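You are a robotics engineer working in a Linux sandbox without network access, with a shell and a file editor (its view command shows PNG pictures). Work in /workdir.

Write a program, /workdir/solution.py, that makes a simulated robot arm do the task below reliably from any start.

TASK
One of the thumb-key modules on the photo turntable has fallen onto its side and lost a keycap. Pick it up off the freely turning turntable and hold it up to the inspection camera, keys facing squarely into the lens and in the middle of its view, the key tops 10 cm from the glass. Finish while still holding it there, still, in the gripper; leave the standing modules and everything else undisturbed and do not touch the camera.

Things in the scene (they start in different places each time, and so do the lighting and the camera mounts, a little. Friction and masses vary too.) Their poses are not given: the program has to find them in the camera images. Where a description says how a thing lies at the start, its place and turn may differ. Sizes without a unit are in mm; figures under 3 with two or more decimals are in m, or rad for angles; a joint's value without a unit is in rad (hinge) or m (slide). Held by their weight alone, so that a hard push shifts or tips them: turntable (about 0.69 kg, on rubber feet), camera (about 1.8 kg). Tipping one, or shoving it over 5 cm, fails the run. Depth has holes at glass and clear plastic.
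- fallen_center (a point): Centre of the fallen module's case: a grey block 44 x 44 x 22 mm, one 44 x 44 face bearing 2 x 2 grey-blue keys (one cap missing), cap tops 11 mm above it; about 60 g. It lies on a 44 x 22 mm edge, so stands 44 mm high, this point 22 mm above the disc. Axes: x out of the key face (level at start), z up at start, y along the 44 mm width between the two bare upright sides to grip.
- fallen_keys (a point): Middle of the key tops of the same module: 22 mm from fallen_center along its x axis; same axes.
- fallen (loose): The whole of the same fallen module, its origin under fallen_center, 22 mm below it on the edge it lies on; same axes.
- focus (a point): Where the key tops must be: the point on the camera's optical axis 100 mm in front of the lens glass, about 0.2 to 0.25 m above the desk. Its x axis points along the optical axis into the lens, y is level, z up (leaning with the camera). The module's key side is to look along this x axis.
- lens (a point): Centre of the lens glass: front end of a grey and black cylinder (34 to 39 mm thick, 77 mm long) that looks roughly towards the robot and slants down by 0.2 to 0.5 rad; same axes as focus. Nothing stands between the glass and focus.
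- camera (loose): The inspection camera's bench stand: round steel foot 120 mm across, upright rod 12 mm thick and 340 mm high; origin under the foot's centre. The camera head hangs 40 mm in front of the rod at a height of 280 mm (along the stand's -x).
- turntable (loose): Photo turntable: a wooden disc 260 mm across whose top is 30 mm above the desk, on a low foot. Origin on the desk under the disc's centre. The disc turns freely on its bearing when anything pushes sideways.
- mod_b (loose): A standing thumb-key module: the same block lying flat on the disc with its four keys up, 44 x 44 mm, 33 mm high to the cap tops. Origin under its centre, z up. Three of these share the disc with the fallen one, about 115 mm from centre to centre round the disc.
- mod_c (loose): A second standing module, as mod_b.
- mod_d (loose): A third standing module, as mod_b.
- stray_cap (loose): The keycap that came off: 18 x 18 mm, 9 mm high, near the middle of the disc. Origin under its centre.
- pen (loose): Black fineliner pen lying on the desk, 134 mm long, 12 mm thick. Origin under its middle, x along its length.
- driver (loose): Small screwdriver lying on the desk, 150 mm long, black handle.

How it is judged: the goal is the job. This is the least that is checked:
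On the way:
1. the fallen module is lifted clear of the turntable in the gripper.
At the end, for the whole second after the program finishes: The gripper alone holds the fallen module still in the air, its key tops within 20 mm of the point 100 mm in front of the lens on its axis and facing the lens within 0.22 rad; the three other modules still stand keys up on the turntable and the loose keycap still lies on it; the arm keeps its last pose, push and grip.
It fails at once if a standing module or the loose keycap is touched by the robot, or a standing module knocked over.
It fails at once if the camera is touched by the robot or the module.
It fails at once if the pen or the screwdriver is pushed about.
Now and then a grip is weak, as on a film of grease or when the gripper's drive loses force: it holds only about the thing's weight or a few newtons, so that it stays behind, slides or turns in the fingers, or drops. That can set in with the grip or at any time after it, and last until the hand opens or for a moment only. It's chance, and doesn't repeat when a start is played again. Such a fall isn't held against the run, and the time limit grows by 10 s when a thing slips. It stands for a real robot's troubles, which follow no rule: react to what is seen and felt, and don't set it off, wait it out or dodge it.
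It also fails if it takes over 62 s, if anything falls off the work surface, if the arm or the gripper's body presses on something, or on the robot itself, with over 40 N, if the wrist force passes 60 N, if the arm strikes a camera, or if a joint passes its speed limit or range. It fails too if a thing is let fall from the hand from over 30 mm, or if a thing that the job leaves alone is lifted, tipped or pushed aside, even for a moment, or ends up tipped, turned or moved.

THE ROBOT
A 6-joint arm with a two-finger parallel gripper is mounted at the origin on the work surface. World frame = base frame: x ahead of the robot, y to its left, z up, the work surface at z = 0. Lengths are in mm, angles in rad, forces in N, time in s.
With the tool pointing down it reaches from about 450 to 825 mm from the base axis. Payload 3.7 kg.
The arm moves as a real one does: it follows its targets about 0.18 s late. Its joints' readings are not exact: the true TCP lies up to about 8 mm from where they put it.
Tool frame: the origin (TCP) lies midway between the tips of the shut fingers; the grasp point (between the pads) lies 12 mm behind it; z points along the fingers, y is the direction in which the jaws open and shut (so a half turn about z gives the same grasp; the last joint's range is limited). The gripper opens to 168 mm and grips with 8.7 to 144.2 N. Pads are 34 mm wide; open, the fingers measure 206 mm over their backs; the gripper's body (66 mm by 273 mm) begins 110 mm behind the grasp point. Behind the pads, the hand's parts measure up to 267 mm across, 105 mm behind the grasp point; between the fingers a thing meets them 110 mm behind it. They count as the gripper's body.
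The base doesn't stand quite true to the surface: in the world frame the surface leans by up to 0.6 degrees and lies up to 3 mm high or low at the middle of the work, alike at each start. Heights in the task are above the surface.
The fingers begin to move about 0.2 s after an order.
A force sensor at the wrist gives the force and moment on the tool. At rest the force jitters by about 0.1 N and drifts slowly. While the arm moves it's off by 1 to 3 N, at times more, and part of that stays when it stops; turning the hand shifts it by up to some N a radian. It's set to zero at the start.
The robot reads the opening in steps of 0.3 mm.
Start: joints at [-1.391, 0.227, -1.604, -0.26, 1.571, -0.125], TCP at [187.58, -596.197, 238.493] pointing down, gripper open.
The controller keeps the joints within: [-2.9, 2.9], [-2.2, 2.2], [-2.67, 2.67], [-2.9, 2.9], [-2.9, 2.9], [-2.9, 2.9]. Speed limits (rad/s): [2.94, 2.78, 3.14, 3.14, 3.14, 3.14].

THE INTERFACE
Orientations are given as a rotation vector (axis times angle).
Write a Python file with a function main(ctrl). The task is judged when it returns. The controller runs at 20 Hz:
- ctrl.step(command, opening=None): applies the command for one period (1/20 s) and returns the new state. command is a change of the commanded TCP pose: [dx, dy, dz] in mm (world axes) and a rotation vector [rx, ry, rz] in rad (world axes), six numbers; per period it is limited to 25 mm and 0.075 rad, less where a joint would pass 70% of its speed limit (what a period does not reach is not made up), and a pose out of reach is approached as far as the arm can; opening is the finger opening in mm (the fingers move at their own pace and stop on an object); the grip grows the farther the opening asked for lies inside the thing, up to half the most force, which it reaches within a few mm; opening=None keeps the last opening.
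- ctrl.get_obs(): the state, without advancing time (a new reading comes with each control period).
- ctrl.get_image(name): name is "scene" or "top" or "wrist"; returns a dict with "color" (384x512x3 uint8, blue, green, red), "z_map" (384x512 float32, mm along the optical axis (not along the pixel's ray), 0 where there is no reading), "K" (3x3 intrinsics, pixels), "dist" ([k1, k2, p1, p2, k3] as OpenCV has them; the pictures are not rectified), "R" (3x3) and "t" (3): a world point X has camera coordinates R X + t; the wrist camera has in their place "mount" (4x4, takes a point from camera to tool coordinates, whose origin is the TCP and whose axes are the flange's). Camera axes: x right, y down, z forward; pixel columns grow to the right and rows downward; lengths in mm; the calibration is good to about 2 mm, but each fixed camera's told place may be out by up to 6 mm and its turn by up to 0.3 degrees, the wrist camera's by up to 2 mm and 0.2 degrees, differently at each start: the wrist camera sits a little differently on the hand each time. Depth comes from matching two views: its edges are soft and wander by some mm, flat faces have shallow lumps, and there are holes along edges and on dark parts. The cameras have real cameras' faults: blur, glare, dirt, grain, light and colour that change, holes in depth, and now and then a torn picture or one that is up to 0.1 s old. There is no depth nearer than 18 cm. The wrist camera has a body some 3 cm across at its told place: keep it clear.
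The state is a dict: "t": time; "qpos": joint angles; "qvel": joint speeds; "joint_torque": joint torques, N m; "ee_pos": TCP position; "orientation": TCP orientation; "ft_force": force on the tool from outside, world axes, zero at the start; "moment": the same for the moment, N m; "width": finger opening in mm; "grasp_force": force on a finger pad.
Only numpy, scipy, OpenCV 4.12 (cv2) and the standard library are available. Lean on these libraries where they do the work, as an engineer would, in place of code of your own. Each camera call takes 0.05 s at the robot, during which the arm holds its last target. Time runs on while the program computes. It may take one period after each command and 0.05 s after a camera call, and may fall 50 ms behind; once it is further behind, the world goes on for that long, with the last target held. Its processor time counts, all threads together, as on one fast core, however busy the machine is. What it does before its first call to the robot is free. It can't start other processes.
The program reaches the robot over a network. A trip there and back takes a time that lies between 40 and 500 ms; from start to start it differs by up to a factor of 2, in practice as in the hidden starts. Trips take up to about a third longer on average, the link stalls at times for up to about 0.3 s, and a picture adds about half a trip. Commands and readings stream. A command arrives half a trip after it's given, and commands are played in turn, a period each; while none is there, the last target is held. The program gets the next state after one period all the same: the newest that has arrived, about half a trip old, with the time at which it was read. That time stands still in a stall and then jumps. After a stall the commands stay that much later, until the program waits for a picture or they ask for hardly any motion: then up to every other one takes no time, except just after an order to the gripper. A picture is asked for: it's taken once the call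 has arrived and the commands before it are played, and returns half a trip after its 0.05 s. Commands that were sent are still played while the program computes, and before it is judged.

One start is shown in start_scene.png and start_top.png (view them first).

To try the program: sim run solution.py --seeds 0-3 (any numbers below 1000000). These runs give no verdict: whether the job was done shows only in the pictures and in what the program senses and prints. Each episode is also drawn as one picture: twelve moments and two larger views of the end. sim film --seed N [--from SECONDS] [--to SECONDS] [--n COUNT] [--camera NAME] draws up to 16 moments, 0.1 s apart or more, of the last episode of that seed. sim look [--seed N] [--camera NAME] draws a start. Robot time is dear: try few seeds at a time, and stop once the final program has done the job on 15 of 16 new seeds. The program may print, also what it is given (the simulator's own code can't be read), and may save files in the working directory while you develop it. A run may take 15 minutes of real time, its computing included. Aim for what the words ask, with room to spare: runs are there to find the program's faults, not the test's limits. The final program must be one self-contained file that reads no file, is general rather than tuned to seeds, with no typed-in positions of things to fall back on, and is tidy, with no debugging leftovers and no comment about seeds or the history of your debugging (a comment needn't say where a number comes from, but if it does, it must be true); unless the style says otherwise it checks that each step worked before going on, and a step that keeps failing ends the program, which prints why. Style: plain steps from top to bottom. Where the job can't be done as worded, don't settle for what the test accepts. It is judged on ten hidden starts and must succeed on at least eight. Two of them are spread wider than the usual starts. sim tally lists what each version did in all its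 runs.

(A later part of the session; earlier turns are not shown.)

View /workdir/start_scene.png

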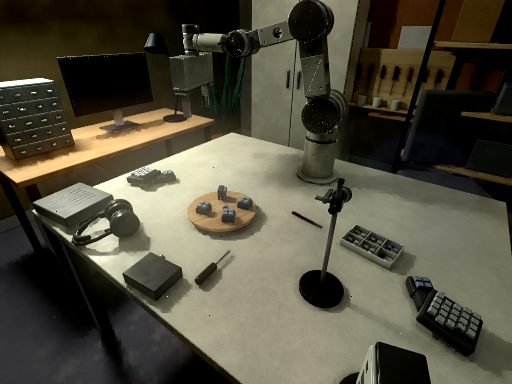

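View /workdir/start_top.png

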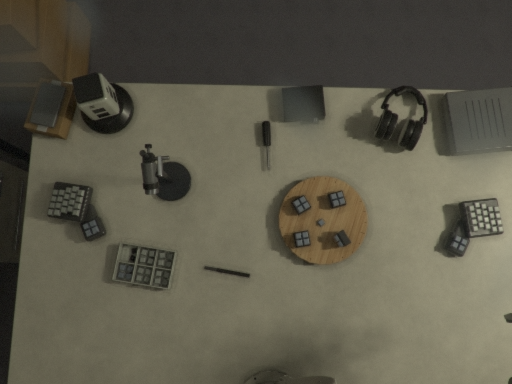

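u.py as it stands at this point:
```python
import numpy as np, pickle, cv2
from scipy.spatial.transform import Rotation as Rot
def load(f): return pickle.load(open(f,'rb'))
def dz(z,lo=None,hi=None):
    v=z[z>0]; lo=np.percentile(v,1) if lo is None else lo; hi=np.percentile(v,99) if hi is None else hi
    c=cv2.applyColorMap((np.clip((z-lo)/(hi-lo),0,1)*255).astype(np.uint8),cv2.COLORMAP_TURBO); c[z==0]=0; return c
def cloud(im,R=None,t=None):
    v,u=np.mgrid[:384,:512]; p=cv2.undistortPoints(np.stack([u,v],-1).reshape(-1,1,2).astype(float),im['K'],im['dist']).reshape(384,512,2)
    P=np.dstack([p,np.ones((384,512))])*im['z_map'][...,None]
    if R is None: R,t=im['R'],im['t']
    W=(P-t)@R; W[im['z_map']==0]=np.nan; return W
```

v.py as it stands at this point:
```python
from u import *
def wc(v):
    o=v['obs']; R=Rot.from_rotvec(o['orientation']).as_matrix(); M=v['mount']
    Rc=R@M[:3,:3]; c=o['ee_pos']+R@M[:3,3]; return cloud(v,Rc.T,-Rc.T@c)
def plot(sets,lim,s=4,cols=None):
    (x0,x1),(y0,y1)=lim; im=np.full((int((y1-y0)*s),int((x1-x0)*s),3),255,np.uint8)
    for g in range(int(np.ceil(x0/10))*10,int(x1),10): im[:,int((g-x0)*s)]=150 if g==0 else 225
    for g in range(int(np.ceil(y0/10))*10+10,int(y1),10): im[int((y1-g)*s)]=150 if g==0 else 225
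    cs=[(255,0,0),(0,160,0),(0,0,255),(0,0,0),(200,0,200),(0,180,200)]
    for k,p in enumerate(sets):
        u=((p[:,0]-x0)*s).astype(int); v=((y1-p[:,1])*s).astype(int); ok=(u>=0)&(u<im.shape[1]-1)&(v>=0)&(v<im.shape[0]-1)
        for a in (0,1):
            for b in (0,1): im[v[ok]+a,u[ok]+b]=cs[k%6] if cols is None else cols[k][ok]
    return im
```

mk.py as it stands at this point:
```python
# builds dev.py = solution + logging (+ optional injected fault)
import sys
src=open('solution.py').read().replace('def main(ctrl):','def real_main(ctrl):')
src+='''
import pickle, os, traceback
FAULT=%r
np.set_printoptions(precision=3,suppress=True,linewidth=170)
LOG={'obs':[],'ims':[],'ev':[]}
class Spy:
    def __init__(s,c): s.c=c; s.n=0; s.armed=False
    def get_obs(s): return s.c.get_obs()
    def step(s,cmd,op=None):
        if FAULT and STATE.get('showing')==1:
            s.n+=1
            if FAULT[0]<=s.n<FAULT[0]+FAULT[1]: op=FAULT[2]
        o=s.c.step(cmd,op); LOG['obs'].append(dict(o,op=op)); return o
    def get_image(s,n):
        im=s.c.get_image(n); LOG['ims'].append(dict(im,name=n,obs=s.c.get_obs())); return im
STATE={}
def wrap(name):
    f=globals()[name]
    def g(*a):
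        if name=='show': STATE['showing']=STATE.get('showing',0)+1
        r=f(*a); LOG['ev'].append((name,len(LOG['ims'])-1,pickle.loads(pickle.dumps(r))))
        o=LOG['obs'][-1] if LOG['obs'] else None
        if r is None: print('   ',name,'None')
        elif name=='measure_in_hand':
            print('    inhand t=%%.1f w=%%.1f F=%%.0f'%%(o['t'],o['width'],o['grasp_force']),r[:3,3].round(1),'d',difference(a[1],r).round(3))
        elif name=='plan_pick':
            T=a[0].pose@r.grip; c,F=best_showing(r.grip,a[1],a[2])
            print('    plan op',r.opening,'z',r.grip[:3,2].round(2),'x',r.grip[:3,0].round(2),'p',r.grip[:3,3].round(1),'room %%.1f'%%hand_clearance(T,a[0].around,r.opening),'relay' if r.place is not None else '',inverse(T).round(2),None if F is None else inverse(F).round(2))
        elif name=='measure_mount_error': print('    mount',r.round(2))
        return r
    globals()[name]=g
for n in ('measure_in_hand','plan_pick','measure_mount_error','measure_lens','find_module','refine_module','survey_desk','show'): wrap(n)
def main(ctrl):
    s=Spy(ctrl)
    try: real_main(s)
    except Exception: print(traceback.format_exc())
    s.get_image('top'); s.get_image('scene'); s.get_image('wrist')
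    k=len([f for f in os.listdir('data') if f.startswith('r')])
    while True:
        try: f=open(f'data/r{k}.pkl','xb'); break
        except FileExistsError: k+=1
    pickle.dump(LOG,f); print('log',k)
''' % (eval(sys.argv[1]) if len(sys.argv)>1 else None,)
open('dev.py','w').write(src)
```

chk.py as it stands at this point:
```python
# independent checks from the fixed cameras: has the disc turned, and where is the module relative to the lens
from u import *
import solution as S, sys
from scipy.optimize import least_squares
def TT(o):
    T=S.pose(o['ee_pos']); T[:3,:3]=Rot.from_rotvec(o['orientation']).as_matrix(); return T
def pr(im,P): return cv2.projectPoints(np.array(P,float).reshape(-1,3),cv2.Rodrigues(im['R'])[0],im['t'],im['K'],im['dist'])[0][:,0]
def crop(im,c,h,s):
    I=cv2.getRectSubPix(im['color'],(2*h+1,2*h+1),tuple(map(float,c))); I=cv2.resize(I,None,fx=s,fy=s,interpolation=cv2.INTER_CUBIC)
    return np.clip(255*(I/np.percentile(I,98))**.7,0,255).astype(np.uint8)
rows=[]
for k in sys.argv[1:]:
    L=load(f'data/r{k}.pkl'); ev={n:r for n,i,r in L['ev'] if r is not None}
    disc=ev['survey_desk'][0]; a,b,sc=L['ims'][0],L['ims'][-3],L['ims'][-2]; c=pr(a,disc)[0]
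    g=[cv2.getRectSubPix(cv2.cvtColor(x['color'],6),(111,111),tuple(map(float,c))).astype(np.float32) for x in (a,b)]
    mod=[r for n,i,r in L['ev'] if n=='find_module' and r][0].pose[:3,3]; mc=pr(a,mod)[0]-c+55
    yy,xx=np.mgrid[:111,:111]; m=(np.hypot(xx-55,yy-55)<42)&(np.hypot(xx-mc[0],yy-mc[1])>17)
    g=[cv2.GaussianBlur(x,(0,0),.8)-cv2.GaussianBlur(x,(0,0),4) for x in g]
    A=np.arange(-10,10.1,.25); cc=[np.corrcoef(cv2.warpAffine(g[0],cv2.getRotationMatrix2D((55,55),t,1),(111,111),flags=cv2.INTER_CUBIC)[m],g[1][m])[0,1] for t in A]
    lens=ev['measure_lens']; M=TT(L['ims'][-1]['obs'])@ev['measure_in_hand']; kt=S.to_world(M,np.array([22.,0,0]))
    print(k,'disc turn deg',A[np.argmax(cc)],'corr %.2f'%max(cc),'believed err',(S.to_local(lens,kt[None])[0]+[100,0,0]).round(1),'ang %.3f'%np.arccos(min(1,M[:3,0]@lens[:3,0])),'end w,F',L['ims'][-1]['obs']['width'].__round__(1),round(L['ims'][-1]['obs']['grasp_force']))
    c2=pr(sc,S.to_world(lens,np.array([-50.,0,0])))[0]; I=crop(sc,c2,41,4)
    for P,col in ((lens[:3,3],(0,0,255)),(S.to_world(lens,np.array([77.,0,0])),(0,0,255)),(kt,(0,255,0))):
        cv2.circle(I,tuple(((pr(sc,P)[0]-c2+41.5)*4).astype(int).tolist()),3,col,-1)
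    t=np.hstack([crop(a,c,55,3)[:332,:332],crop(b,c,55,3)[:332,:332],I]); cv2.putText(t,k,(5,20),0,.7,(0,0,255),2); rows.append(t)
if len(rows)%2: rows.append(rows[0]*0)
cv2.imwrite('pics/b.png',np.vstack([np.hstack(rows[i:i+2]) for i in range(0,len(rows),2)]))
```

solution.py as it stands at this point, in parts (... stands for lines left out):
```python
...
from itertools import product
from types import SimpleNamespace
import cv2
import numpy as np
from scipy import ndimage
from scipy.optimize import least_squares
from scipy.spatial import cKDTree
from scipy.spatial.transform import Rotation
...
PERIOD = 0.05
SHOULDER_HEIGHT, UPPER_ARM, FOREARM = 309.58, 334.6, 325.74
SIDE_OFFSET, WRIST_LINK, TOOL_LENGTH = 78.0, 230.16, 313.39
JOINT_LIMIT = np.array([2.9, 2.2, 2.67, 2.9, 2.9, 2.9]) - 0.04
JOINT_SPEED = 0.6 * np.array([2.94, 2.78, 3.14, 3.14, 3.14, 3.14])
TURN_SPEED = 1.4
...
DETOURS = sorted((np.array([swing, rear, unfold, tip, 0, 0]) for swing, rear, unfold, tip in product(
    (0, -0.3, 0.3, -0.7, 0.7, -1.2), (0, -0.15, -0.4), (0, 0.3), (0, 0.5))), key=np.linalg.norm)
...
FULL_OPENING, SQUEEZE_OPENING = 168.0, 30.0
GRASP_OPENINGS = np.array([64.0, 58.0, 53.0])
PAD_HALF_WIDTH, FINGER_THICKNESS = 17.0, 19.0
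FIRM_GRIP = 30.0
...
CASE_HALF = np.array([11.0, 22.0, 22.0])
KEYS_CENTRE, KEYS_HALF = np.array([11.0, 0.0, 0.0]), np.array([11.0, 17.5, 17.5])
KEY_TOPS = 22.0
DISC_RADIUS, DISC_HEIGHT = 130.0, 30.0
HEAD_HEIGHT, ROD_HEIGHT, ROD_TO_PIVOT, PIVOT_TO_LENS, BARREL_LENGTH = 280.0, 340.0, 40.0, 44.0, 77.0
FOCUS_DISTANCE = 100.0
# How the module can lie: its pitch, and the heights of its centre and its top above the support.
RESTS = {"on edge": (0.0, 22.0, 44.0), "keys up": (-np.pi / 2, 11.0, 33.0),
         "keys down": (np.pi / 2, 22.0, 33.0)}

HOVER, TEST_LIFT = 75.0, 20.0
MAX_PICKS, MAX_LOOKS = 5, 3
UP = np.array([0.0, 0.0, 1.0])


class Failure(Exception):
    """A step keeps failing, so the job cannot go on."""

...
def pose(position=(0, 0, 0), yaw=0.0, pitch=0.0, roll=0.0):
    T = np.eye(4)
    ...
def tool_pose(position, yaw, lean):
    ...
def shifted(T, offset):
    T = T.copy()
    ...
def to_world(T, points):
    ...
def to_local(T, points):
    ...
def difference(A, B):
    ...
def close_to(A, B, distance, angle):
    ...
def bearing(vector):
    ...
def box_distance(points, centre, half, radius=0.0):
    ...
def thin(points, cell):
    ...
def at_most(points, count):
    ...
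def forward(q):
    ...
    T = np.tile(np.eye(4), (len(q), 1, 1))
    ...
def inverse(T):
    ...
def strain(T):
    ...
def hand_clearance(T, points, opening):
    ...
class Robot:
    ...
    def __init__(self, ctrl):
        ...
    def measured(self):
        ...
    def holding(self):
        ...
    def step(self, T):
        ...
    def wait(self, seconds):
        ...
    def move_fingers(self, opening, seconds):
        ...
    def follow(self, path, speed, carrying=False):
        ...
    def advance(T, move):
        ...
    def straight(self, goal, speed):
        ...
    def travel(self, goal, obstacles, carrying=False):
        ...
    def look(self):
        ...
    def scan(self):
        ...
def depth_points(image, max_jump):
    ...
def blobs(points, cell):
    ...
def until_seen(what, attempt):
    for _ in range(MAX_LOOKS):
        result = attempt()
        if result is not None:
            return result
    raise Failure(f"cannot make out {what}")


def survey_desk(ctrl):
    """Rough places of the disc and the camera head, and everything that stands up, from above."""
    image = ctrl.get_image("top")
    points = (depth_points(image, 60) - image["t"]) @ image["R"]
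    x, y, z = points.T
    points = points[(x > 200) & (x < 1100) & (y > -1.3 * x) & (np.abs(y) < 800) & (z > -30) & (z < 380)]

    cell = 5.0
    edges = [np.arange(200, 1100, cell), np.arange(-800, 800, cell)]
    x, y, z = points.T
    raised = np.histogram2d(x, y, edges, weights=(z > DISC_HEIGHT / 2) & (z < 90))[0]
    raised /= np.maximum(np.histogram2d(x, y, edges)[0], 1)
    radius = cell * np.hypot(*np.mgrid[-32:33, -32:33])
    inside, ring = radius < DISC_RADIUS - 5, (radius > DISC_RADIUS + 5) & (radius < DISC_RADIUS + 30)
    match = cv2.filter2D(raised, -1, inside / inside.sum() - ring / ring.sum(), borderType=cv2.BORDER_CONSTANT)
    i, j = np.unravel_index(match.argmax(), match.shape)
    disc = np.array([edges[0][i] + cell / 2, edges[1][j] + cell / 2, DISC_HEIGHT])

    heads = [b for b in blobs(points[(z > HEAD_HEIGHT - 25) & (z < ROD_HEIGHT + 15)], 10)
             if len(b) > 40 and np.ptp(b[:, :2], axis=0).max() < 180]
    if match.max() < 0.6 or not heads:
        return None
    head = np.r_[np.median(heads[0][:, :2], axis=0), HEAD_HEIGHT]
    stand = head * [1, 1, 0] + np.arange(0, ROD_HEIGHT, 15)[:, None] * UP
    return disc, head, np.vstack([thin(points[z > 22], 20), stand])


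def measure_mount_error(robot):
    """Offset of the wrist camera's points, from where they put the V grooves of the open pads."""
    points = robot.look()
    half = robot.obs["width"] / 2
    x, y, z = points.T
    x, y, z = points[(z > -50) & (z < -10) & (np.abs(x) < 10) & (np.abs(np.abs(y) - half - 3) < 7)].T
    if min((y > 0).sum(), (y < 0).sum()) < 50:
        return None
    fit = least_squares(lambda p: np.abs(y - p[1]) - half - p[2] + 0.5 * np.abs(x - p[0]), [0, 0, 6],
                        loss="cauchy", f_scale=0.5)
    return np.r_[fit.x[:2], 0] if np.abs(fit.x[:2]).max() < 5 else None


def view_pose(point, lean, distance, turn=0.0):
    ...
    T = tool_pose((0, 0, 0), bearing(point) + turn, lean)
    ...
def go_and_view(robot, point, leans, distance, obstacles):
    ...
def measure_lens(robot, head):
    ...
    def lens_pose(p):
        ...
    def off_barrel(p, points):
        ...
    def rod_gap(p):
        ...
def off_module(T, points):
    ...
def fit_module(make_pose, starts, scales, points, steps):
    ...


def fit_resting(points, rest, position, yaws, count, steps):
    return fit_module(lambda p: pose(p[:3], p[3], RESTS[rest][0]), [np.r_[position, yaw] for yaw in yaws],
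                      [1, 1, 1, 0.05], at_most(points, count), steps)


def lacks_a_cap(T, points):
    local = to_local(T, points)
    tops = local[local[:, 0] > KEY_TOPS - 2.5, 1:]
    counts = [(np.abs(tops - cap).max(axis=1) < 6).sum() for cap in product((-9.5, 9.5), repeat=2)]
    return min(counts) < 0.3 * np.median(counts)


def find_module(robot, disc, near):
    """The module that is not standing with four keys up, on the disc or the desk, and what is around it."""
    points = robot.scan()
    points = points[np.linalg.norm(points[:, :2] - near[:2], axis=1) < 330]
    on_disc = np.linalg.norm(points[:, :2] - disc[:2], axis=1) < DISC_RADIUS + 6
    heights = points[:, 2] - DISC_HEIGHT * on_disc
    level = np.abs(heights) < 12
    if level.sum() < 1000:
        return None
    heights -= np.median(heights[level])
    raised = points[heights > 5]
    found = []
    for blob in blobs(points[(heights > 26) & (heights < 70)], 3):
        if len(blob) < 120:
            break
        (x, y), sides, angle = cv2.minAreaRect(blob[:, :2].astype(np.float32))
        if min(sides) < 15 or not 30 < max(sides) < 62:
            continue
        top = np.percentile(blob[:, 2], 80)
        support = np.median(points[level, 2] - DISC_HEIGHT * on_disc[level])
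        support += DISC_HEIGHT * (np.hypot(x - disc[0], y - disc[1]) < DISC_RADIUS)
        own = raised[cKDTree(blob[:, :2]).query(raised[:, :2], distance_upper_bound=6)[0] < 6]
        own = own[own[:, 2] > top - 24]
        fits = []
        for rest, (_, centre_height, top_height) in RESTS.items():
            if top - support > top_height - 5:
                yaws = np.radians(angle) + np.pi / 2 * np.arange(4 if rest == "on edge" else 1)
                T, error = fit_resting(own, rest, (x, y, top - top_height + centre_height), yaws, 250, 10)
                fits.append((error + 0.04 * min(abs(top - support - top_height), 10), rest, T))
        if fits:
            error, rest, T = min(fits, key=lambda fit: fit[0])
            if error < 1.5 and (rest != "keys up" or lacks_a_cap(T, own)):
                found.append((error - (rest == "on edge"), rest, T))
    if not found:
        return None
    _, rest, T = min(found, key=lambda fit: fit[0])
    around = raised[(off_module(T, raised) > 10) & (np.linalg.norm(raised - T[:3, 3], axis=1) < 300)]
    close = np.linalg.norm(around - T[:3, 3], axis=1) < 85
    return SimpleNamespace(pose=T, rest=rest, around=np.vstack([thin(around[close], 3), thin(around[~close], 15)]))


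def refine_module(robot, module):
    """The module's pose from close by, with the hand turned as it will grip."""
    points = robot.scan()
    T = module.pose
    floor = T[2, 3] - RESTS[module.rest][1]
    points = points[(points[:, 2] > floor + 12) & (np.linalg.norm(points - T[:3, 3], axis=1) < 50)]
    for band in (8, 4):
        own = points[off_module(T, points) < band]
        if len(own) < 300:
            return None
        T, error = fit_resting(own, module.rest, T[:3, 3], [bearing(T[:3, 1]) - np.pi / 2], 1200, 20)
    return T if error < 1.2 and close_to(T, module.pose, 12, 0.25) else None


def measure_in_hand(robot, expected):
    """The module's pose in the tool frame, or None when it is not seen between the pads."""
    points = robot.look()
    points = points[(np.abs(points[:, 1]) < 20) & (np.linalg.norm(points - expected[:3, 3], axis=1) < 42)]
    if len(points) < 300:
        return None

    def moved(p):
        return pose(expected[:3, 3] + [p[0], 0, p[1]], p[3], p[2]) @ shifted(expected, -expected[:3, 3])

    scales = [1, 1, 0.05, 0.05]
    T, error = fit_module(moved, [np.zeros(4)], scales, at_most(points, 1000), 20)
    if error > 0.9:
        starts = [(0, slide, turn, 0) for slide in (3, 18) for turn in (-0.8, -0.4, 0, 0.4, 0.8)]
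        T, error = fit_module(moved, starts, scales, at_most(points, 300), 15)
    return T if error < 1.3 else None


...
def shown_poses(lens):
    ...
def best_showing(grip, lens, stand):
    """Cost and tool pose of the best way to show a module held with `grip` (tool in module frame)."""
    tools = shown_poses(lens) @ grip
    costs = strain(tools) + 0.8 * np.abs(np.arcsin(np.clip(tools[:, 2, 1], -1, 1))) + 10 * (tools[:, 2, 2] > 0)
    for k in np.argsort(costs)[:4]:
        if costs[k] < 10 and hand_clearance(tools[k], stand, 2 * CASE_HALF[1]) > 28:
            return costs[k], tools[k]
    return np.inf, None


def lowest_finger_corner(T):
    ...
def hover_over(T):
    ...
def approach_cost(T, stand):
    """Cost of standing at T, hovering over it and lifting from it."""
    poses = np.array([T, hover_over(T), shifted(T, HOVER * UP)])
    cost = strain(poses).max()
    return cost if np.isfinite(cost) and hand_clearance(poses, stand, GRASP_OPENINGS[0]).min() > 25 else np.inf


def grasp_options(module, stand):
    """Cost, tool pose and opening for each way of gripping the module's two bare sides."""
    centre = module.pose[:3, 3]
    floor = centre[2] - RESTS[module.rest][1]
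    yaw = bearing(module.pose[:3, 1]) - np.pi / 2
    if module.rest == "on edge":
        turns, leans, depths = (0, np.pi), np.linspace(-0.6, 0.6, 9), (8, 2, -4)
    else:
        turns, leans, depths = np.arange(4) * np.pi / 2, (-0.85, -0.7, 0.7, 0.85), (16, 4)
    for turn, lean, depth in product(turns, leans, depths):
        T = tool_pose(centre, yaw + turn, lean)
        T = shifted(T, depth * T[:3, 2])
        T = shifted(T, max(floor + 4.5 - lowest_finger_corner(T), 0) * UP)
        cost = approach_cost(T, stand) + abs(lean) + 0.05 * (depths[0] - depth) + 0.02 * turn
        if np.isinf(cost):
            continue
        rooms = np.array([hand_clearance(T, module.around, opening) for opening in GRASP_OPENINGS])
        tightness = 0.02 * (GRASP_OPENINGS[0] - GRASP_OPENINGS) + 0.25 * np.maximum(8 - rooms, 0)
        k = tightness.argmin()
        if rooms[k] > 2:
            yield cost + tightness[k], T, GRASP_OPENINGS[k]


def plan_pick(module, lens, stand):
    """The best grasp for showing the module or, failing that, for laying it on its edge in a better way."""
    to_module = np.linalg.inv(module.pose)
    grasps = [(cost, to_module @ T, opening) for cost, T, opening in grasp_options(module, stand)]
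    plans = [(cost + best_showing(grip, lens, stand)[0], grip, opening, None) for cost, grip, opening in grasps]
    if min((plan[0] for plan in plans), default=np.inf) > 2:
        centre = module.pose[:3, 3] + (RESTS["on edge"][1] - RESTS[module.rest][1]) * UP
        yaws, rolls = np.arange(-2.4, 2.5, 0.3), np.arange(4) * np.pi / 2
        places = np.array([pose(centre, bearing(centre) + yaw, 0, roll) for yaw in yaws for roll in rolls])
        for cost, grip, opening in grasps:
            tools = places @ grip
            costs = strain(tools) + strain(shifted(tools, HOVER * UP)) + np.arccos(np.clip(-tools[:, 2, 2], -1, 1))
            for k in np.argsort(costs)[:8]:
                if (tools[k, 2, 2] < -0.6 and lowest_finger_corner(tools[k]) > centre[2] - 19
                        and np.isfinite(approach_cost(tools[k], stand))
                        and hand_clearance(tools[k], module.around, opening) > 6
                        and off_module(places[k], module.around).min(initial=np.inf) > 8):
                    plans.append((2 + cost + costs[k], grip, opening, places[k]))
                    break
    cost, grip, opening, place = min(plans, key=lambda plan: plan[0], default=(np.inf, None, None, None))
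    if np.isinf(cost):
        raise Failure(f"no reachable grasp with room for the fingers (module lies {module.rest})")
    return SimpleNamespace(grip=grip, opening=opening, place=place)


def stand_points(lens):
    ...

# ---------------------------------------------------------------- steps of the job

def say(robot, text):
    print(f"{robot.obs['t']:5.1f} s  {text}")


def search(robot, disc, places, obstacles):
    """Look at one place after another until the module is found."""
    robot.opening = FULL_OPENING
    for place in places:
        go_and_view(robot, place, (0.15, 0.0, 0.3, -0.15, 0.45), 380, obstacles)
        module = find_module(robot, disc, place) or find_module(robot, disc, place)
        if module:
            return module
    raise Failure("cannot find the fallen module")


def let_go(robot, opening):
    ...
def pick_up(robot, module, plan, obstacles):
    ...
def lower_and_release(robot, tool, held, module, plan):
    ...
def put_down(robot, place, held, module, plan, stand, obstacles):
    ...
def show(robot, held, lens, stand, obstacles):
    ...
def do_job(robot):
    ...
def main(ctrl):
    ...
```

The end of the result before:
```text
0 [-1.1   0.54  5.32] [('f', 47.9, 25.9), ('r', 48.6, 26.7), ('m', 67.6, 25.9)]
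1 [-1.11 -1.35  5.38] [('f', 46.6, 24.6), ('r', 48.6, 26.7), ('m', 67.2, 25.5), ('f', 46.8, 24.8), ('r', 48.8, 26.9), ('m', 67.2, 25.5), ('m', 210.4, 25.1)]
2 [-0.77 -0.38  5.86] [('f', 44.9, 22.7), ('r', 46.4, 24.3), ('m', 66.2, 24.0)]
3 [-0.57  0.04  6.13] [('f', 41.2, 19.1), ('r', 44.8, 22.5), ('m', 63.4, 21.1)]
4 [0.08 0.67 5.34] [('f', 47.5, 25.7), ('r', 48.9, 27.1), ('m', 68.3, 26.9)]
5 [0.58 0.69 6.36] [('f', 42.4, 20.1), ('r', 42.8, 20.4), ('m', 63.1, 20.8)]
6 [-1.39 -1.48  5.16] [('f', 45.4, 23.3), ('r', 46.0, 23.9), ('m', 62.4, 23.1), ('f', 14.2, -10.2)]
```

```bash
cd /workdir; python3 - <<'E'
s=open('solution.py').read()
def rep(a,b):
    global s
    assert s.count(a)==1,(s.count(a),a); s=s.replace(a,b)
def between(a,b,new):
    global s
    i=s.index(a); j=s.index(b,i); s=s[:i]+new+s[j:]

between("def survey_desk","def measure_mount_error",'''def desk_heights(points, raised_by=0.0):
    """Heights over a plane fitted to the desk; `raised_by` is the height of each point's support."""
    z = points[:, 2] - raised_by
    terms = np.c_[points[:, :2], np.ones(len(points))]
    desk = np.median(z[np.abs(z) < 25])
    for band in (10, 5):
        level = np.abs(z - desk) < band
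        desk = terms @ np.linalg.lstsq(terms[level][::5], z[level][::5], rcond=None)[0]
    return points[:, 2] - desk


def over_disc(points, disc, margin):
    return np.linalg.norm(points[..., :2] - disc[:2], axis=-1) < DISC_RADIUS + margin


def survey_desk(ctrl):
    """Rough places of the disc and the camera head, and everything that stands up, from above."""
    image = ctrl.get_image("top")
    points = (depth_points(image, 60) - image["t"]) @ image["R"]
    x, y, z = points.T
    points = points[(x > 200) & (x < 1100) & (y > -1.3 * x) & (np.abs(y) < 800) & (z > -30) & (z < 380)]
    if len(points) < 10000:
        return None
    points[:, 2] = desk_heights(points)

    cell = 5.0
    edges = [np.arange(200, 1100, cell), np.arange(-800, 800, cell)]
    x, y, z = points.T
    raised = np.histogram2d(x, y, edges, weights=(z > DISC_HEIGHT / 2) & (z < 90))[0]
    raised /= np.maximum(np.histogram2d(x, y, edges)[0], 1)
    radius = cell * np.hypot(*np.mgrid[-32:33, -32:33])
    inside, ring = radius < DISC_RADIUS - 5, (radius > DISC_RADIUS + 5) & (radius < DISC_RADIUS + 30)
    match = cv2.filter2D(raised, -1, inside / inside.sum() - ring / ring.sum(), borderType=cv2.BORDER_CONSTANT)
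    i, j = np.unravel_index(match.argmax(), match.shape)
    disc = np.array([edges[0][i] + cell / 2, edges[1][j] + cell / 2, DISC_HEIGHT])

    heads = [b for b in blobs(points[(z > HEAD_HEIGHT - 25) & (z < ROD_HEIGHT + 15)], 10)
             if len(b) > 40 and np.ptp(b[:, :2], axis=0).max() < 180]
    if match.max() < 0.6 or not heads:
        return None
    head = np.r_[np.median(heads[0][:, :2], axis=0), HEAD_HEIGHT]
    stand = head * [1, 1, 0] + np.arange(0, ROD_HEIGHT, 15)[:, None] * UP
    return SimpleNamespace(disc=disc, head=head, obstacles=np.vstack([thin(points[z > 22], 20), stand]),
                           things=points[z - DISC_HEIGHT * over_disc(points, disc, 10) > 24])


''')

between("def lacks_a_cap","def refine_module",'''def lacks_a_cap(T, points):
    """Whether one of the four keys is seen to be lower than the others."""
    local = to_local(T, points)
    keys = [local[np.abs(local[:, 1:] - cap).max(axis=1) < 6, 0] for cap in product((-9.5, 9.5), repeat=2)]
    if min(map(len, keys)) < 15:
        return False
    lowest, second = np.sort([np.median(key) for key in keys])[:2]
    return lowest < second - 3


def identify(blob, points, floor):
    """How a module lies whose top is `blob`, its pose and the fit's error; None if it is no module."""
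    (x, y), sides, angle = cv2.minAreaRect(blob[:, :2].astype(np.float32))
    if min(sides) < 15 or not 28 < max(sides) < 62:
        return None
    top = np.percentile(blob[:, 2], 80)
    points = points[points[:, 2] > top - 24]
    points = points[cKDTree(blob[:, :2]).query(points[:, :2], distance_upper_bound=6)[0] < 6]
    fits = []
    for rest, (_, centre_height, top_height) in RESTS.items():
        if top - floor > top_height - 5:
            turns = (0, 0.5, 1, 1.5) if rest == "on edge" else (0, 0.25)
            T, error = fit_resting(points, rest, (x, y, top - top_height + centre_height),
                                   np.radians(angle) + np.pi * np.array(turns), 250, 10)
            fits.append((error + 0.04 * min(abs(top - floor - top_height), 10), rest, T))
    if not fits:
        return None
    error, rest, T = min(fits, key=lambda fit: fit[0])
    return SimpleNamespace(pose=T, rest=rest, error=error) if error < 1.8 else None


def find_module(robot, desk, near, dropped):
    """The fallen module and the points of what is around it.

    At first it is the one on edge on the disc. Once it has been in the hand it may lie any way
    and anywhere, but not where one of the other things stood.
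    """
    points = robot.scan()
    points = points[np.linalg.norm(points[:, :2] - near[:2], axis=1) < 330]
    if len(points) < 10000:
        return None
    support = DISC_HEIGHT * over_disc(points, desk.disc, 15)
    heights = desk_heights(points, support)
    found = []
    for blob in blobs(points[(heights - support > 26) & (heights - support < 70)], 3):
        if len(blob) < 120:
            break
        middle = blob.mean(axis=0)
        on_disc = over_disc(middle, desk.disc, 0)
        if dropped and (np.linalg.norm(desk.things[:, :2] - middle[:2], axis=1) < 15).sum() > 5:
            continue
        nearby = np.linalg.norm(points[:, :2] - middle[:2], axis=1) < 50
        floor = np.mean(points[nearby, 2] - heights[nearby]) + DISC_HEIGHT * on_disc
        module = identify(blob, points[nearby], floor)
        if module is None or not (dropped or on_disc and module.rest == "on edge"):
            continue
        if module.rest == "keys up" and on_disc and not lacks_a_cap(module.pose, points[nearby]):
            continue
        around = points[(heights > DISC_HEIGHT * on_disc + 5) & (off_module(module.pose, points) > 10)]
        distance = np.linalg.norm(around - middle, axis=1)
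        module.around = np.vstack([thin(around[distance < 85], 3), thin(around[distance >= 85], 15)])
        found.append(module)
    return min(found, key=lambda module: module.error - (module.rest == "on edge"), default=None)


def floor_under(module):
    return module.pose[2, 3] - RESTS[module.rest][1]


''')
rep("""    floor = T[2, 3] - RESTS[module.rest][1]
    points = points[(points[:, 2] > floor + 12)""","""    points = points[(points[:, 2] > floor_under(module) + 10)""")
rep("return T if error < 1.2 and close_to(T, module.pose, 12, 0.25)","return T if error < 1.5 and close_to(T, module.pose, 15, 0.3)")
between("def measure_in_hand","    if len(points) < 300:",'''def measure_in_hand(robot, expected, module):
    """The module's pose in the tool frame, or None when it is not seen between the pads."""
    points = robot.look()
    points = points[(np.abs(points[:, 1]) < 20) & (np.linalg.norm(points - expected[:3, 3], axis=1) < 40)]
    points = points[to_world(robot.measured(), points)[:, 2] > floor_under(module) + 7]
''')
rep("""    if error > 0.9:
        starts = [(0, slide, turn, 0) for slide in (3, 18) for turn in (-0.8, -0.4, 0, 0.4, 0.8)]
        T, error = fit_module(moved, starts, scales, at_most(points, 300), 15)
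    return T if error < 1.3 else None""","""    if error > 1.2:
        starts = [(0, slide, turn, 0) for slide in (0, 18) for turn in (-0.8, -0.4, 0, 0.4, 0.8)]
        T, error = fit_module(moved, starts, scales, at_most(points, 300), 15)
    return T if error < 1.7 else None""")
rep("""    floor = centre[2] - RESTS[module.rest][1]
    yaw =""","""    yaw =""")
between('''    if module.rest == "on edge":
        turns''',"        if np.isinf(cost):",'''    # A hold is the fingertips' reach past the centre and their least height above the support.
    if module.rest == "on edge":
        turns, leans, holds = (0, np.pi), np.linspace(-0.6, 0.6, 9), [(8, 4.5), (2, 4.5), (-4, 4.5)]
    else:
        turns, leans, holds = np.arange(4) * np.pi / 2, (-0.85, -0.7, 0.7, 0.85), [(16, 4.5), (4, 4.5)]
        holds += [(14, 20)] * (module.rest == "keys down")
    for turn, lean, (rank, (depth, height)) in product(turns, leans, enumerate(holds)):
        T = tool_pose(centre, yaw + turn, lean)
        T = shifted(T, depth * T[:3, 2])
        T = shifted(T, max(floor_under(module) + height - lowest_finger_corner(T), 0) * UP)
        cost = approach_cost(T, stand) + abs(lean) + 0.3 * rank + 0.02 * turn
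''')
between("def search(","def main(",'''def search(robot, desk, places, dropped):
    """Look at one place after another until the module is found."""
    robot.opening = FULL_OPENING
    for place in places:
        go_and_view(robot, place, (0.15, 0.0, 0.3, -0.15, 0.45), 380, desk.obstacles)
        module = find_module(robot, desk, place, dropped) or find_module(robot, desk, place, dropped)
        if module:
            return module
    raise Failure("cannot find the fallen module")


def let_go(robot, opening):
    robot.move_fingers(opening, 0.4)
    robot.wait(0.4)
    robot.straight(hover_over(robot.target), 150)


def set_down(robot, tool, held, module, opening):
    """Lower the hand to `tool`, or as far as the module in it allows, then open."""
    floor = floor_under(module)
    if held is not None:
        T = tool @ held
        bottom = min(T[2, 3] - np.abs(T[2, :3]) @ CASE_HALF,
                     to_world(T, KEYS_CENTRE)[2] - np.abs(T[2, :3]) @ KEYS_HALF)
        tool = shifted(tool, max(floor + 1 - bottom, floor + 3 - lowest_finger_corner(tool)) * UP)
    robot.straight(tool, 70)
    robot.wait(0.3)
    let_go(robot, opening)


def grip_and_lift(robot, module, plan):
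    """One try from the hover pose. Returns the module's pose in the hand, or None with the hand open."""
    grasp = module.pose @ plan.grip
    resting_force = robot.obs["ft_force"]
    robot.straight(shifted(grasp, -50 * grasp[:3, 2]), 120)
    robot.straight(grasp, 80)
    robot.wait(0.6)
    if np.linalg.norm(robot.obs["ft_force"] - resting_force) > 8:
        say(robot, "the fingers met something on the way down")
        robot.straight(hover_over(grasp), 150)
        return None

    robot.move_fingers(2 * CASE_HALF[1] - 4, 0.6)
    robot.move_fingers(SQUEEZE_OPENING, 0.2)
    gripped = measure_in_hand(robot, np.linalg.inv(plan.grip), module)
    if gripped is None or robot.obs["grasp_force"] < FIRM_GRIP or not 38 < robot.obs["width"] < 47:
        say(robot, f"poor grip: {robot.obs['width']:.1f} mm, {robot.obs['grasp_force']:.1f} N")
        let_go(robot, plan.opening)
        return None

    robot.straight(shifted(grasp, TEST_LIFT * UP), 80)
    held = measure_in_hand(robot, gripped, module)
    if held is None or not close_to(held, gripped, 1.5, 0.1) or robot.obs["grasp_force"] < FIRM_GRIP:
        say(robot, "the module did not come up firmly with the hand")
        if robot.holding():
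            set_down(robot, grasp, held, module, plan.opening)
        else:
            let_go(robot, plan.opening)
        return None
    robot.straight(shifted(grasp, HOVER * UP), 200)
    return held


def pick_up(robot, module, plan, desk):
    """Lift the module clear. Returns its pose in the hand, or None if it has to be looked for again."""
    robot.opening = plan.opening
    robot.travel(hover_over(module.pose @ plan.grip), desk.obstacles)
    for _ in range(MAX_GRIPS):
        seen = refine_module(robot, module)
        if seen is None:
            seen = refine_module(robot, module)
        if seen is None:
            say(robot, "the module is not where it was seen")
            return None
        module.pose, module.around = seen, shifted_points(module.around, module.pose, seen)
        held = grip_and_lift(robot, module, plan)
        if held is not None:
            return held
    return None


def put_down(robot, place, held, module, plan, desk):
    """Carry the module to `place` and set it down there."""
    tool = place @ np.linalg.inv(held)
    if np.isinf(approach_cost(tool, desk.tall)) or hand_clearance(tool, module.around, plan.opening) < 3:
        tool = place @ plan.grip
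    robot.travel(shifted(tool, HOVER * UP), desk.obstacles, carrying=True)
    seen = measure_in_hand(robot, held, module)
    if robot.holding():
        set_down(robot, tool, held if seen is None else seen, module, plan.opening)
    else:
        say(robot, "the module fell out of the hand")


def show(robot, held, module, lens, desk):
    """Bring the keys to the focus. Returns whether they stay there, and the module's last pose in the hand."""
    farthest_out = max(held[2, 3] + 3, 10)
    for look in range(4):
        cost, tool = best_showing(np.linalg.inv(held), lens, desk.tall)
        if np.isinf(cost):
            break
        if not close_to(robot.target, tool, 1, 0.01):
            robot.travel(tool, desk.obstacles, carrying=True)
        if not robot.holding():
            break
        seen = measure_in_hand(robot, held, module)
        if not robot.holding():
            break
        if seen is None:
            continue
        steady, held = close_to(seen, held, 1.5, 0.06), seen
        if held[2, 3] > farthest_out:
            break
        # A weak grip has to prove itself by a second, unchanged picture at the lens.
        trusted = robot.obs["grasp_force"] > FIRM_GRIP or look > 0
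        if steady and trusted and close_to(robot.measured() @ held, tool @ held, 3, 0.03):
            return True, held
    return False, held


def do_job(robot):
    desk = until_seen("the turntable and the camera", lambda: survey_desk(robot.ctrl))

    go_and_view(robot, desk.head, (0.6, 0.45, 0.75, 0.3), 330, desk.obstacles)
    robot.mount_error = until_seen("the fingers", lambda: measure_mount_error(robot))
    lens = until_seen("the lens barrel", lambda: measure_lens(robot, desk.head))
    desk.obstacles = np.vstack([desk.obstacles, stand_points(lens)])
    desk.tall = desk.obstacles[desk.obstacles[:, 2] > 120]
    say(robot, f"lens at {lens[:3, 3].round(1)}, axis {lens[:3, 0].round(3)}")

    module = search(robot, desk, [desk.disc, desk.disc + 40 * UP, desk.disc - 40 * UP], dropped=False)
    desk.things = desk.things[np.linalg.norm(desk.things[:, :2] - module.pose[:2, 3], axis=1) > 38]
    below_focus = to_world(lens, np.array([-FOCUS_DISTANCE, 0, 0])) * [1, 1, 0]

    for pick in range(MAX_PICKS):
        if pick > 0:
            below_hand = robot.measured()[:3, 3] * [1, 1, 0]
            places = [below_hand, below_focus, (desk.disc + below_focus) / 2, desk.disc]
            module = search(robot, desk, places, dropped=True)
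        say(robot, f"module lies {module.rest} at {module.pose[:3, 3].round(1)}")
        plan = plan_pick(module, lens, desk.tall)

        held = pick_up(robot, module, plan, desk)
        if held is None:
            continue
        if plan.relaid is not None:
            say(robot, "laying the module down so that it can be gripped for showing")
            put_down(robot, module.pose @ plan.relaid, held, module, plan, desk)
            continue

        shown, held = show(robot, held, module, lens, desk)
        if shown:
            say(robot, "the module is held still at the focus")
            return
        if robot.holding():
            say(robot, "the module is slipping: putting it back for a new grip")
            put_down(robot, module.pose, held, module, plan, desk)
        else:
            say(robot, "the module fell out of the hand")
    raise Failure(f"the module is still not at the focus after {MAX_PICKS} picks")


''')
rep("module.pose, module.around = seen, shifted_points(module.around, module.pose, seen)","module.around += seen[:3, 3] - module.pose[:3, 3]\n        module.pose = seen")
rep("opening, places[k]))","opening, to_module @ places[k]))")
rep("cost, grip, opening, place = min(","cost, grip, opening, relaid = min(")
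rep("opening=opening, place=place)","opening=opening, relaid=relaid)")
rep("MAX_PICKS, MAX_LOOKS = 5, 3","MAX_PICKS, MAX_GRIPS, MAX_LOOKS = 4, 3, 3")
s=s.replace(", stand)",", tall)").replace("tools[k], stand,","tools[k], tall,").replace("(poses, stand,","(poses, tall,")
open('solution.py','w').write(s)

m=open('mk.py').read()
m=m.replace("r.place is","r.relaid is").replace("o=s.c.step(cmd,op); LOG","o=s.c.step(cmd,op)\n        if o['t']>STATE.get('tmax',59): raise Failure('dev timeout')\n        LOG")
open('mk.py','w').write(m)
E
grep -n "stand\b" solution.py; sed -i 's/p\.place is/p.relaid is/; s/p\.place@/m.pose@p.relaid@/' mc.py; sed -i "s/disc=ev\['survey_desk'\]\[0\]/disc=ev['survey_desk'].disc/" chk.py
cat > t4.py <<'E'
from u import *
import solution as S, sys, time
np.set_printoptions(precision=2,suppress=True,linewidth=150)
class C:
    def __init__(s,v): s.v=v
    def get_obs(s): return s.v['obs']
    def step(s,*a): return s.v['obs']
    def get_image(s,n): return s.v
idf=S.identify; fr=S.fit_resting; E=[]
def fr2(p,rest,*a):
    r=fr(p,rest,*a); E.append((rest,round(float(r[1]),2))); return r
def id2(b,p,f):
    E.clear(); m=idf(b,p,f); print('   ',len(b),b.mean(0).round(),'top %.1f'%(np.percentile(b[:,2],80)-f),E,m and (m.rest,S.lacks_a_cap(m.pose,p))); return m
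S.identify=id2; S.fit_resting=fr2
for k in sys.argv[1:]:
    L=load(f'data/r{k}.pkl'); desk=S.survey_desk(C(L['ims'][0])); first=True
    for n,i,r in L['ev']:
        if n=='find_module':
            R=S.Robot(C(L['ims'][i])); t=time.process_time(); m=S.find_module(R,desk,R.target[:3,3],not first); print(k,m and (m.rest,m.pose[:3,3]),'%.2f'%(time.process_time()-t))
            if first: desk.things=desk.things[np.linalg.norm(desk.things[:,:2]-m.pose[:2,3],axis=1)>38]; print('   again as dropped:',getattr(S.find_module(R,desk,desk.disc,True),'rest',None))
            first=False
E
OMP_NUM_THREADS=1 python3 t4.py 0 1 2 3 4 5 6
```

```text
340:    stand = head * [1, 1, 0] + np.arange(0, ROD_HEIGHT, 15)[:, None] * UP
341:    return SimpleNamespace(disc=disc, head=head, obstacles=np.vstack([thin(points[z > 22], 20), stand]),
    1682 [ 536. -203.   68.] top 44.3 [('on edge', 0.72), ('keys up', 1.39), ('keys down', 1.19)] ('on edge', False)
    1433 [ 497. -281.   56.] top 32.9 [('keys up', 1.25), ('keys down', 1.75)] ('keys up', np.False_)
    1294 [ 412. -157.   57.] top 32.9 [('keys up', 1.08), ('keys down', 1.5)] ('keys up', np.False_)
    1031 [ 388. -249.   56.] top 32.8 [('keys up', 1.22), ('keys down', 1.81)] ('keys up', np.False_)
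    547 [ 460. -500.   24.] top 31.8 [('keys up', 1.3), ('keys down', 1.0)] ('keys down', False)
0 ('on edge', array([ 541.55, -205.76,   47.74])) 0.21
    1682 [ 536. -203.   68.] top 44.3 [('on edge', 0.72), ('keys up', 1.39), ('keys down', 1.19)] ('on edge', False)
   again as dropped: on edge
    1700 [ 546. -200.   67.] top 44.3 [('on edge', 0.72), ('keys up', 1.35), ('keys down', 1.21)] ('on edge', False)
    1535 [ 500. -274.   55.] top 32.8 [('keys up', 1.08), ('keys down', 1.59)] ('keys up', np.False_)
    1391 [ 422. -226.   56.] top 33.0 [('keys up', 1.17), ('keys down', 1.63)] ('keys up', np.False_)
    1375 [ 444. -107.   56.] top 33.0 [('keys up', 1.14), ('keys down', 1.58)] ('keys up', np.False_)
1 ('on edge', array([ 550.42, -203.28,   46.39])) 0.20
    1700 [ 546. -200.   67.] top 44.3 [('on edge', 0.72), ('keys up', 1.35), ('keys down', 1.21)] ('on edge', False)
   again as dropped: on edge
    1300 [ 548. -199.   67.] top 44.4 [('on edge', 0.69), ('keys up', 1.26), ('keys down', 1.18)] ('on edge', False)
1 ('on edge', array([ 551.33, -200.75,   46.64])) 0.11
    1572 [639. -74.  53.] top 33.2 [('keys up', 1.17), ('keys down', 1.71)] ('keys up', np.False_)
    1537 [ 517. -180.   65.] top 44.5 [('on edge', 0.6), ('keys up', 1.37), ('keys down', 1.33)] ('on edge', False)
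    1519 [ 607. -200.   53.] top 33.3 [('keys up', 1.17), ('keys down', 1.79)] ('keys up', np.False_)
    1395 [504. -78.  54.] top 33.3 [('keys up', 1.16), ('keys down', 1.54)] ('keys up', np.False_)
2 ('on edge', array([ 510.39, -181.36,   44.8 ])) 0.18
    1537 [ 517. -180.   65.] top 44.5 [('on edge', 0.6), ('keys up', 1.37), ('keys down', 1.33)] ('on edge', False)
   again as dropped: on edge
    1646 [ 659. -126.   61.] top 44.6 [('on edge', 0.67), ('keys up', 1.35), ('keys down', 1.3)] ('on edge', False)
    1572 [628. -20.  50.] top 33.4 [('keys up', 1.17), ('keys down', 1.68)] ('keys up', np.False_)
    1396 [533. -53.  51.] top 33.3 [('keys up', 1.16), ('keys down', 1.74)] ('keys up', np.False_)
    1389 [ 520. -147.   51.] top 33.3 [('keys up', 1.11), ('keys down', 1.57)] ('keys up', np.False_)
3 ('on edge', array([ 663.96, -128.99,   41.16])) 0.19
    1646 [ 659. -126.   61.] top 44.6 [('on edge', 0.67), ('keys up', 1.35), ('keys down', 1.3)] ('on edge', False)
   again as dropped: on edge
    1597 [ 530. -173.   68.] top 44.4 [('on edge', 0.73), ('keys up', 1.33), ('keys down', 1.16)] ('on edge', False)
    1529 [544. -51.  57.] top 32.9 [('keys up', 1.18), ('keys down', 1.83)] ('keys up', np.False_)
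    1402 [ 446. -193.   57.] top 32.9 [('keys up', 1.21), ('keys down', 1.66)] ('keys up', np.False_)
    1389 [446. -44.  57.] top 32.9 [('keys up', 1.28), ('keys down', 1.71)] ('keys up', np.False_)
4 ('on edge', array([ 533.05, -169.54,   47.53])) 0.20
    1597 [ 530. -173.   68.] top 44.4 [('on edge', 0.73), ('keys up', 1.33), ('keys down', 1.16)] ('on edge', False)
   again as dropped: on edge
    1582 [599. -83.  50.] top 33.4 [('keys up', 1.18), ('keys down', 1.64)] ('keys up', np.False_)
    1526 [598.  17.  50.] top 33.3 [('keys up', 1.19), ('keys down', 1.76)] ('keys up', np.False_)
    1464 [472.  16.  62.] top 44.9 [('on edge', 0.51), ('keys up', 1.4), ('keys down', 1.17)] ('on edge', np.False_)
    1417 [469. -84.  51.] top 33.5 [('keys up', 1.14), ('keys down', 1.49)] ('keys up', np.False_)
5 ('on edge', array([472.68,  15.47,  42.44])) 0.20
    1464 [472.  16.  62.] top 44.9 [('on edge', 0.51), ('keys up', 1.4), ('keys down', 1.17)] ('on edge', np.False_)
   again as dropped: on edge
    1654 [ 610. -117.   66.] top 44.3 [('on edge', 0.64), ('keys up', 1.35), ('keys down', 1.15)] ('on edge', False)
    1468 [ 579. -232.   54.] top 33.1 [('keys up', 1.23), ('keys down', 1.69)] ('keys up', np.False_)
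    1365 [ 461. -182.   54.] top 32.8 [('keys up', 1.11), ('keys down', 1.62)] ('keys up', np.False_)
    1346 [498. -96.  55.] top 32.9 [('keys up', 1.15), ('keys down', 1.55)] ('keys up', np.False_)
6 ('on edge', array([ 606.26, -114.34,   45.23])) 0.20
    1654 [ 610. -117.   66.] top 44.3 [('on edge', 0.64), ('keys up', 1.35), ('keys down', 1.15)] ('on edge', False)
   again as dropped: on edge
    2274 [394. 395.  24.] top 35.8 [('keys up', 1.56), ('keys down', 0.91)] ('keys down', np.False_)
6 ('keys down', array([392.63, 396.21,  13.89])) 0.08
```

```bash
cd /workdir; cat > t5.py <<'E'
from v import *
import solution as S
def TT(o):
    T=S.pose(o['ee_pos']); T[:3,:3]=Rot.from_rotvec(o['orientation']).as_matrix(); return T
class C:
    def __init__(s,v): s.v=v
    def get_obs(s): return s.v['obs']
    def step(s,*a): return s.v['obs']
    def get_image(s,n): return s.v
A=[];idf=S.identify
def id2(b,p,f):
    m=idf(b,p,f)
    if m and m.rest=='keys up': A.append(S.to_local(m.pose,p))
    return m
S.identify=id2
for k in range(1,6):
    L=load(f'data/r{k}.pkl'); desk=S.survey_desk(C(L['ims'][0]))
    i=[i for n,i,r in L['ev'] if n=='find_module'][0]; S.find_module(S.Robot(C(L['ims'][i])),desk,desk.disc,False)
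A=np.vstack(A); a=A[abs(abs(A[:,2])-9.5)<4]
L=load('data/r2.pkl'); n,i,T=[e for e in L['ev'] if e[0]=='measure_in_hand'][1]; im=L['ims'][i]; me=[e[2] for e in L['ev'] if e[0]=='measure_mount_error'][0]
B=S.to_local(T,S.to_world(im['mount'],S.depth_points(im,12))-me); B=B[(abs(B[:,1])<20)&(np.linalg.norm(B,axis=1)<40)]
cv2.imwrite('pics/a.png',np.hstack([plot([a[:,[1,0]]],((-30,30),(-30,30)),12),plot([B[B[:,1]>0][:,[0,2]],B[B[:,1]<0][:,[0,2]]],((-30,30),(-30,30)),12)]))
E
python3 t5.py
```

View /workdir/pics/a.png

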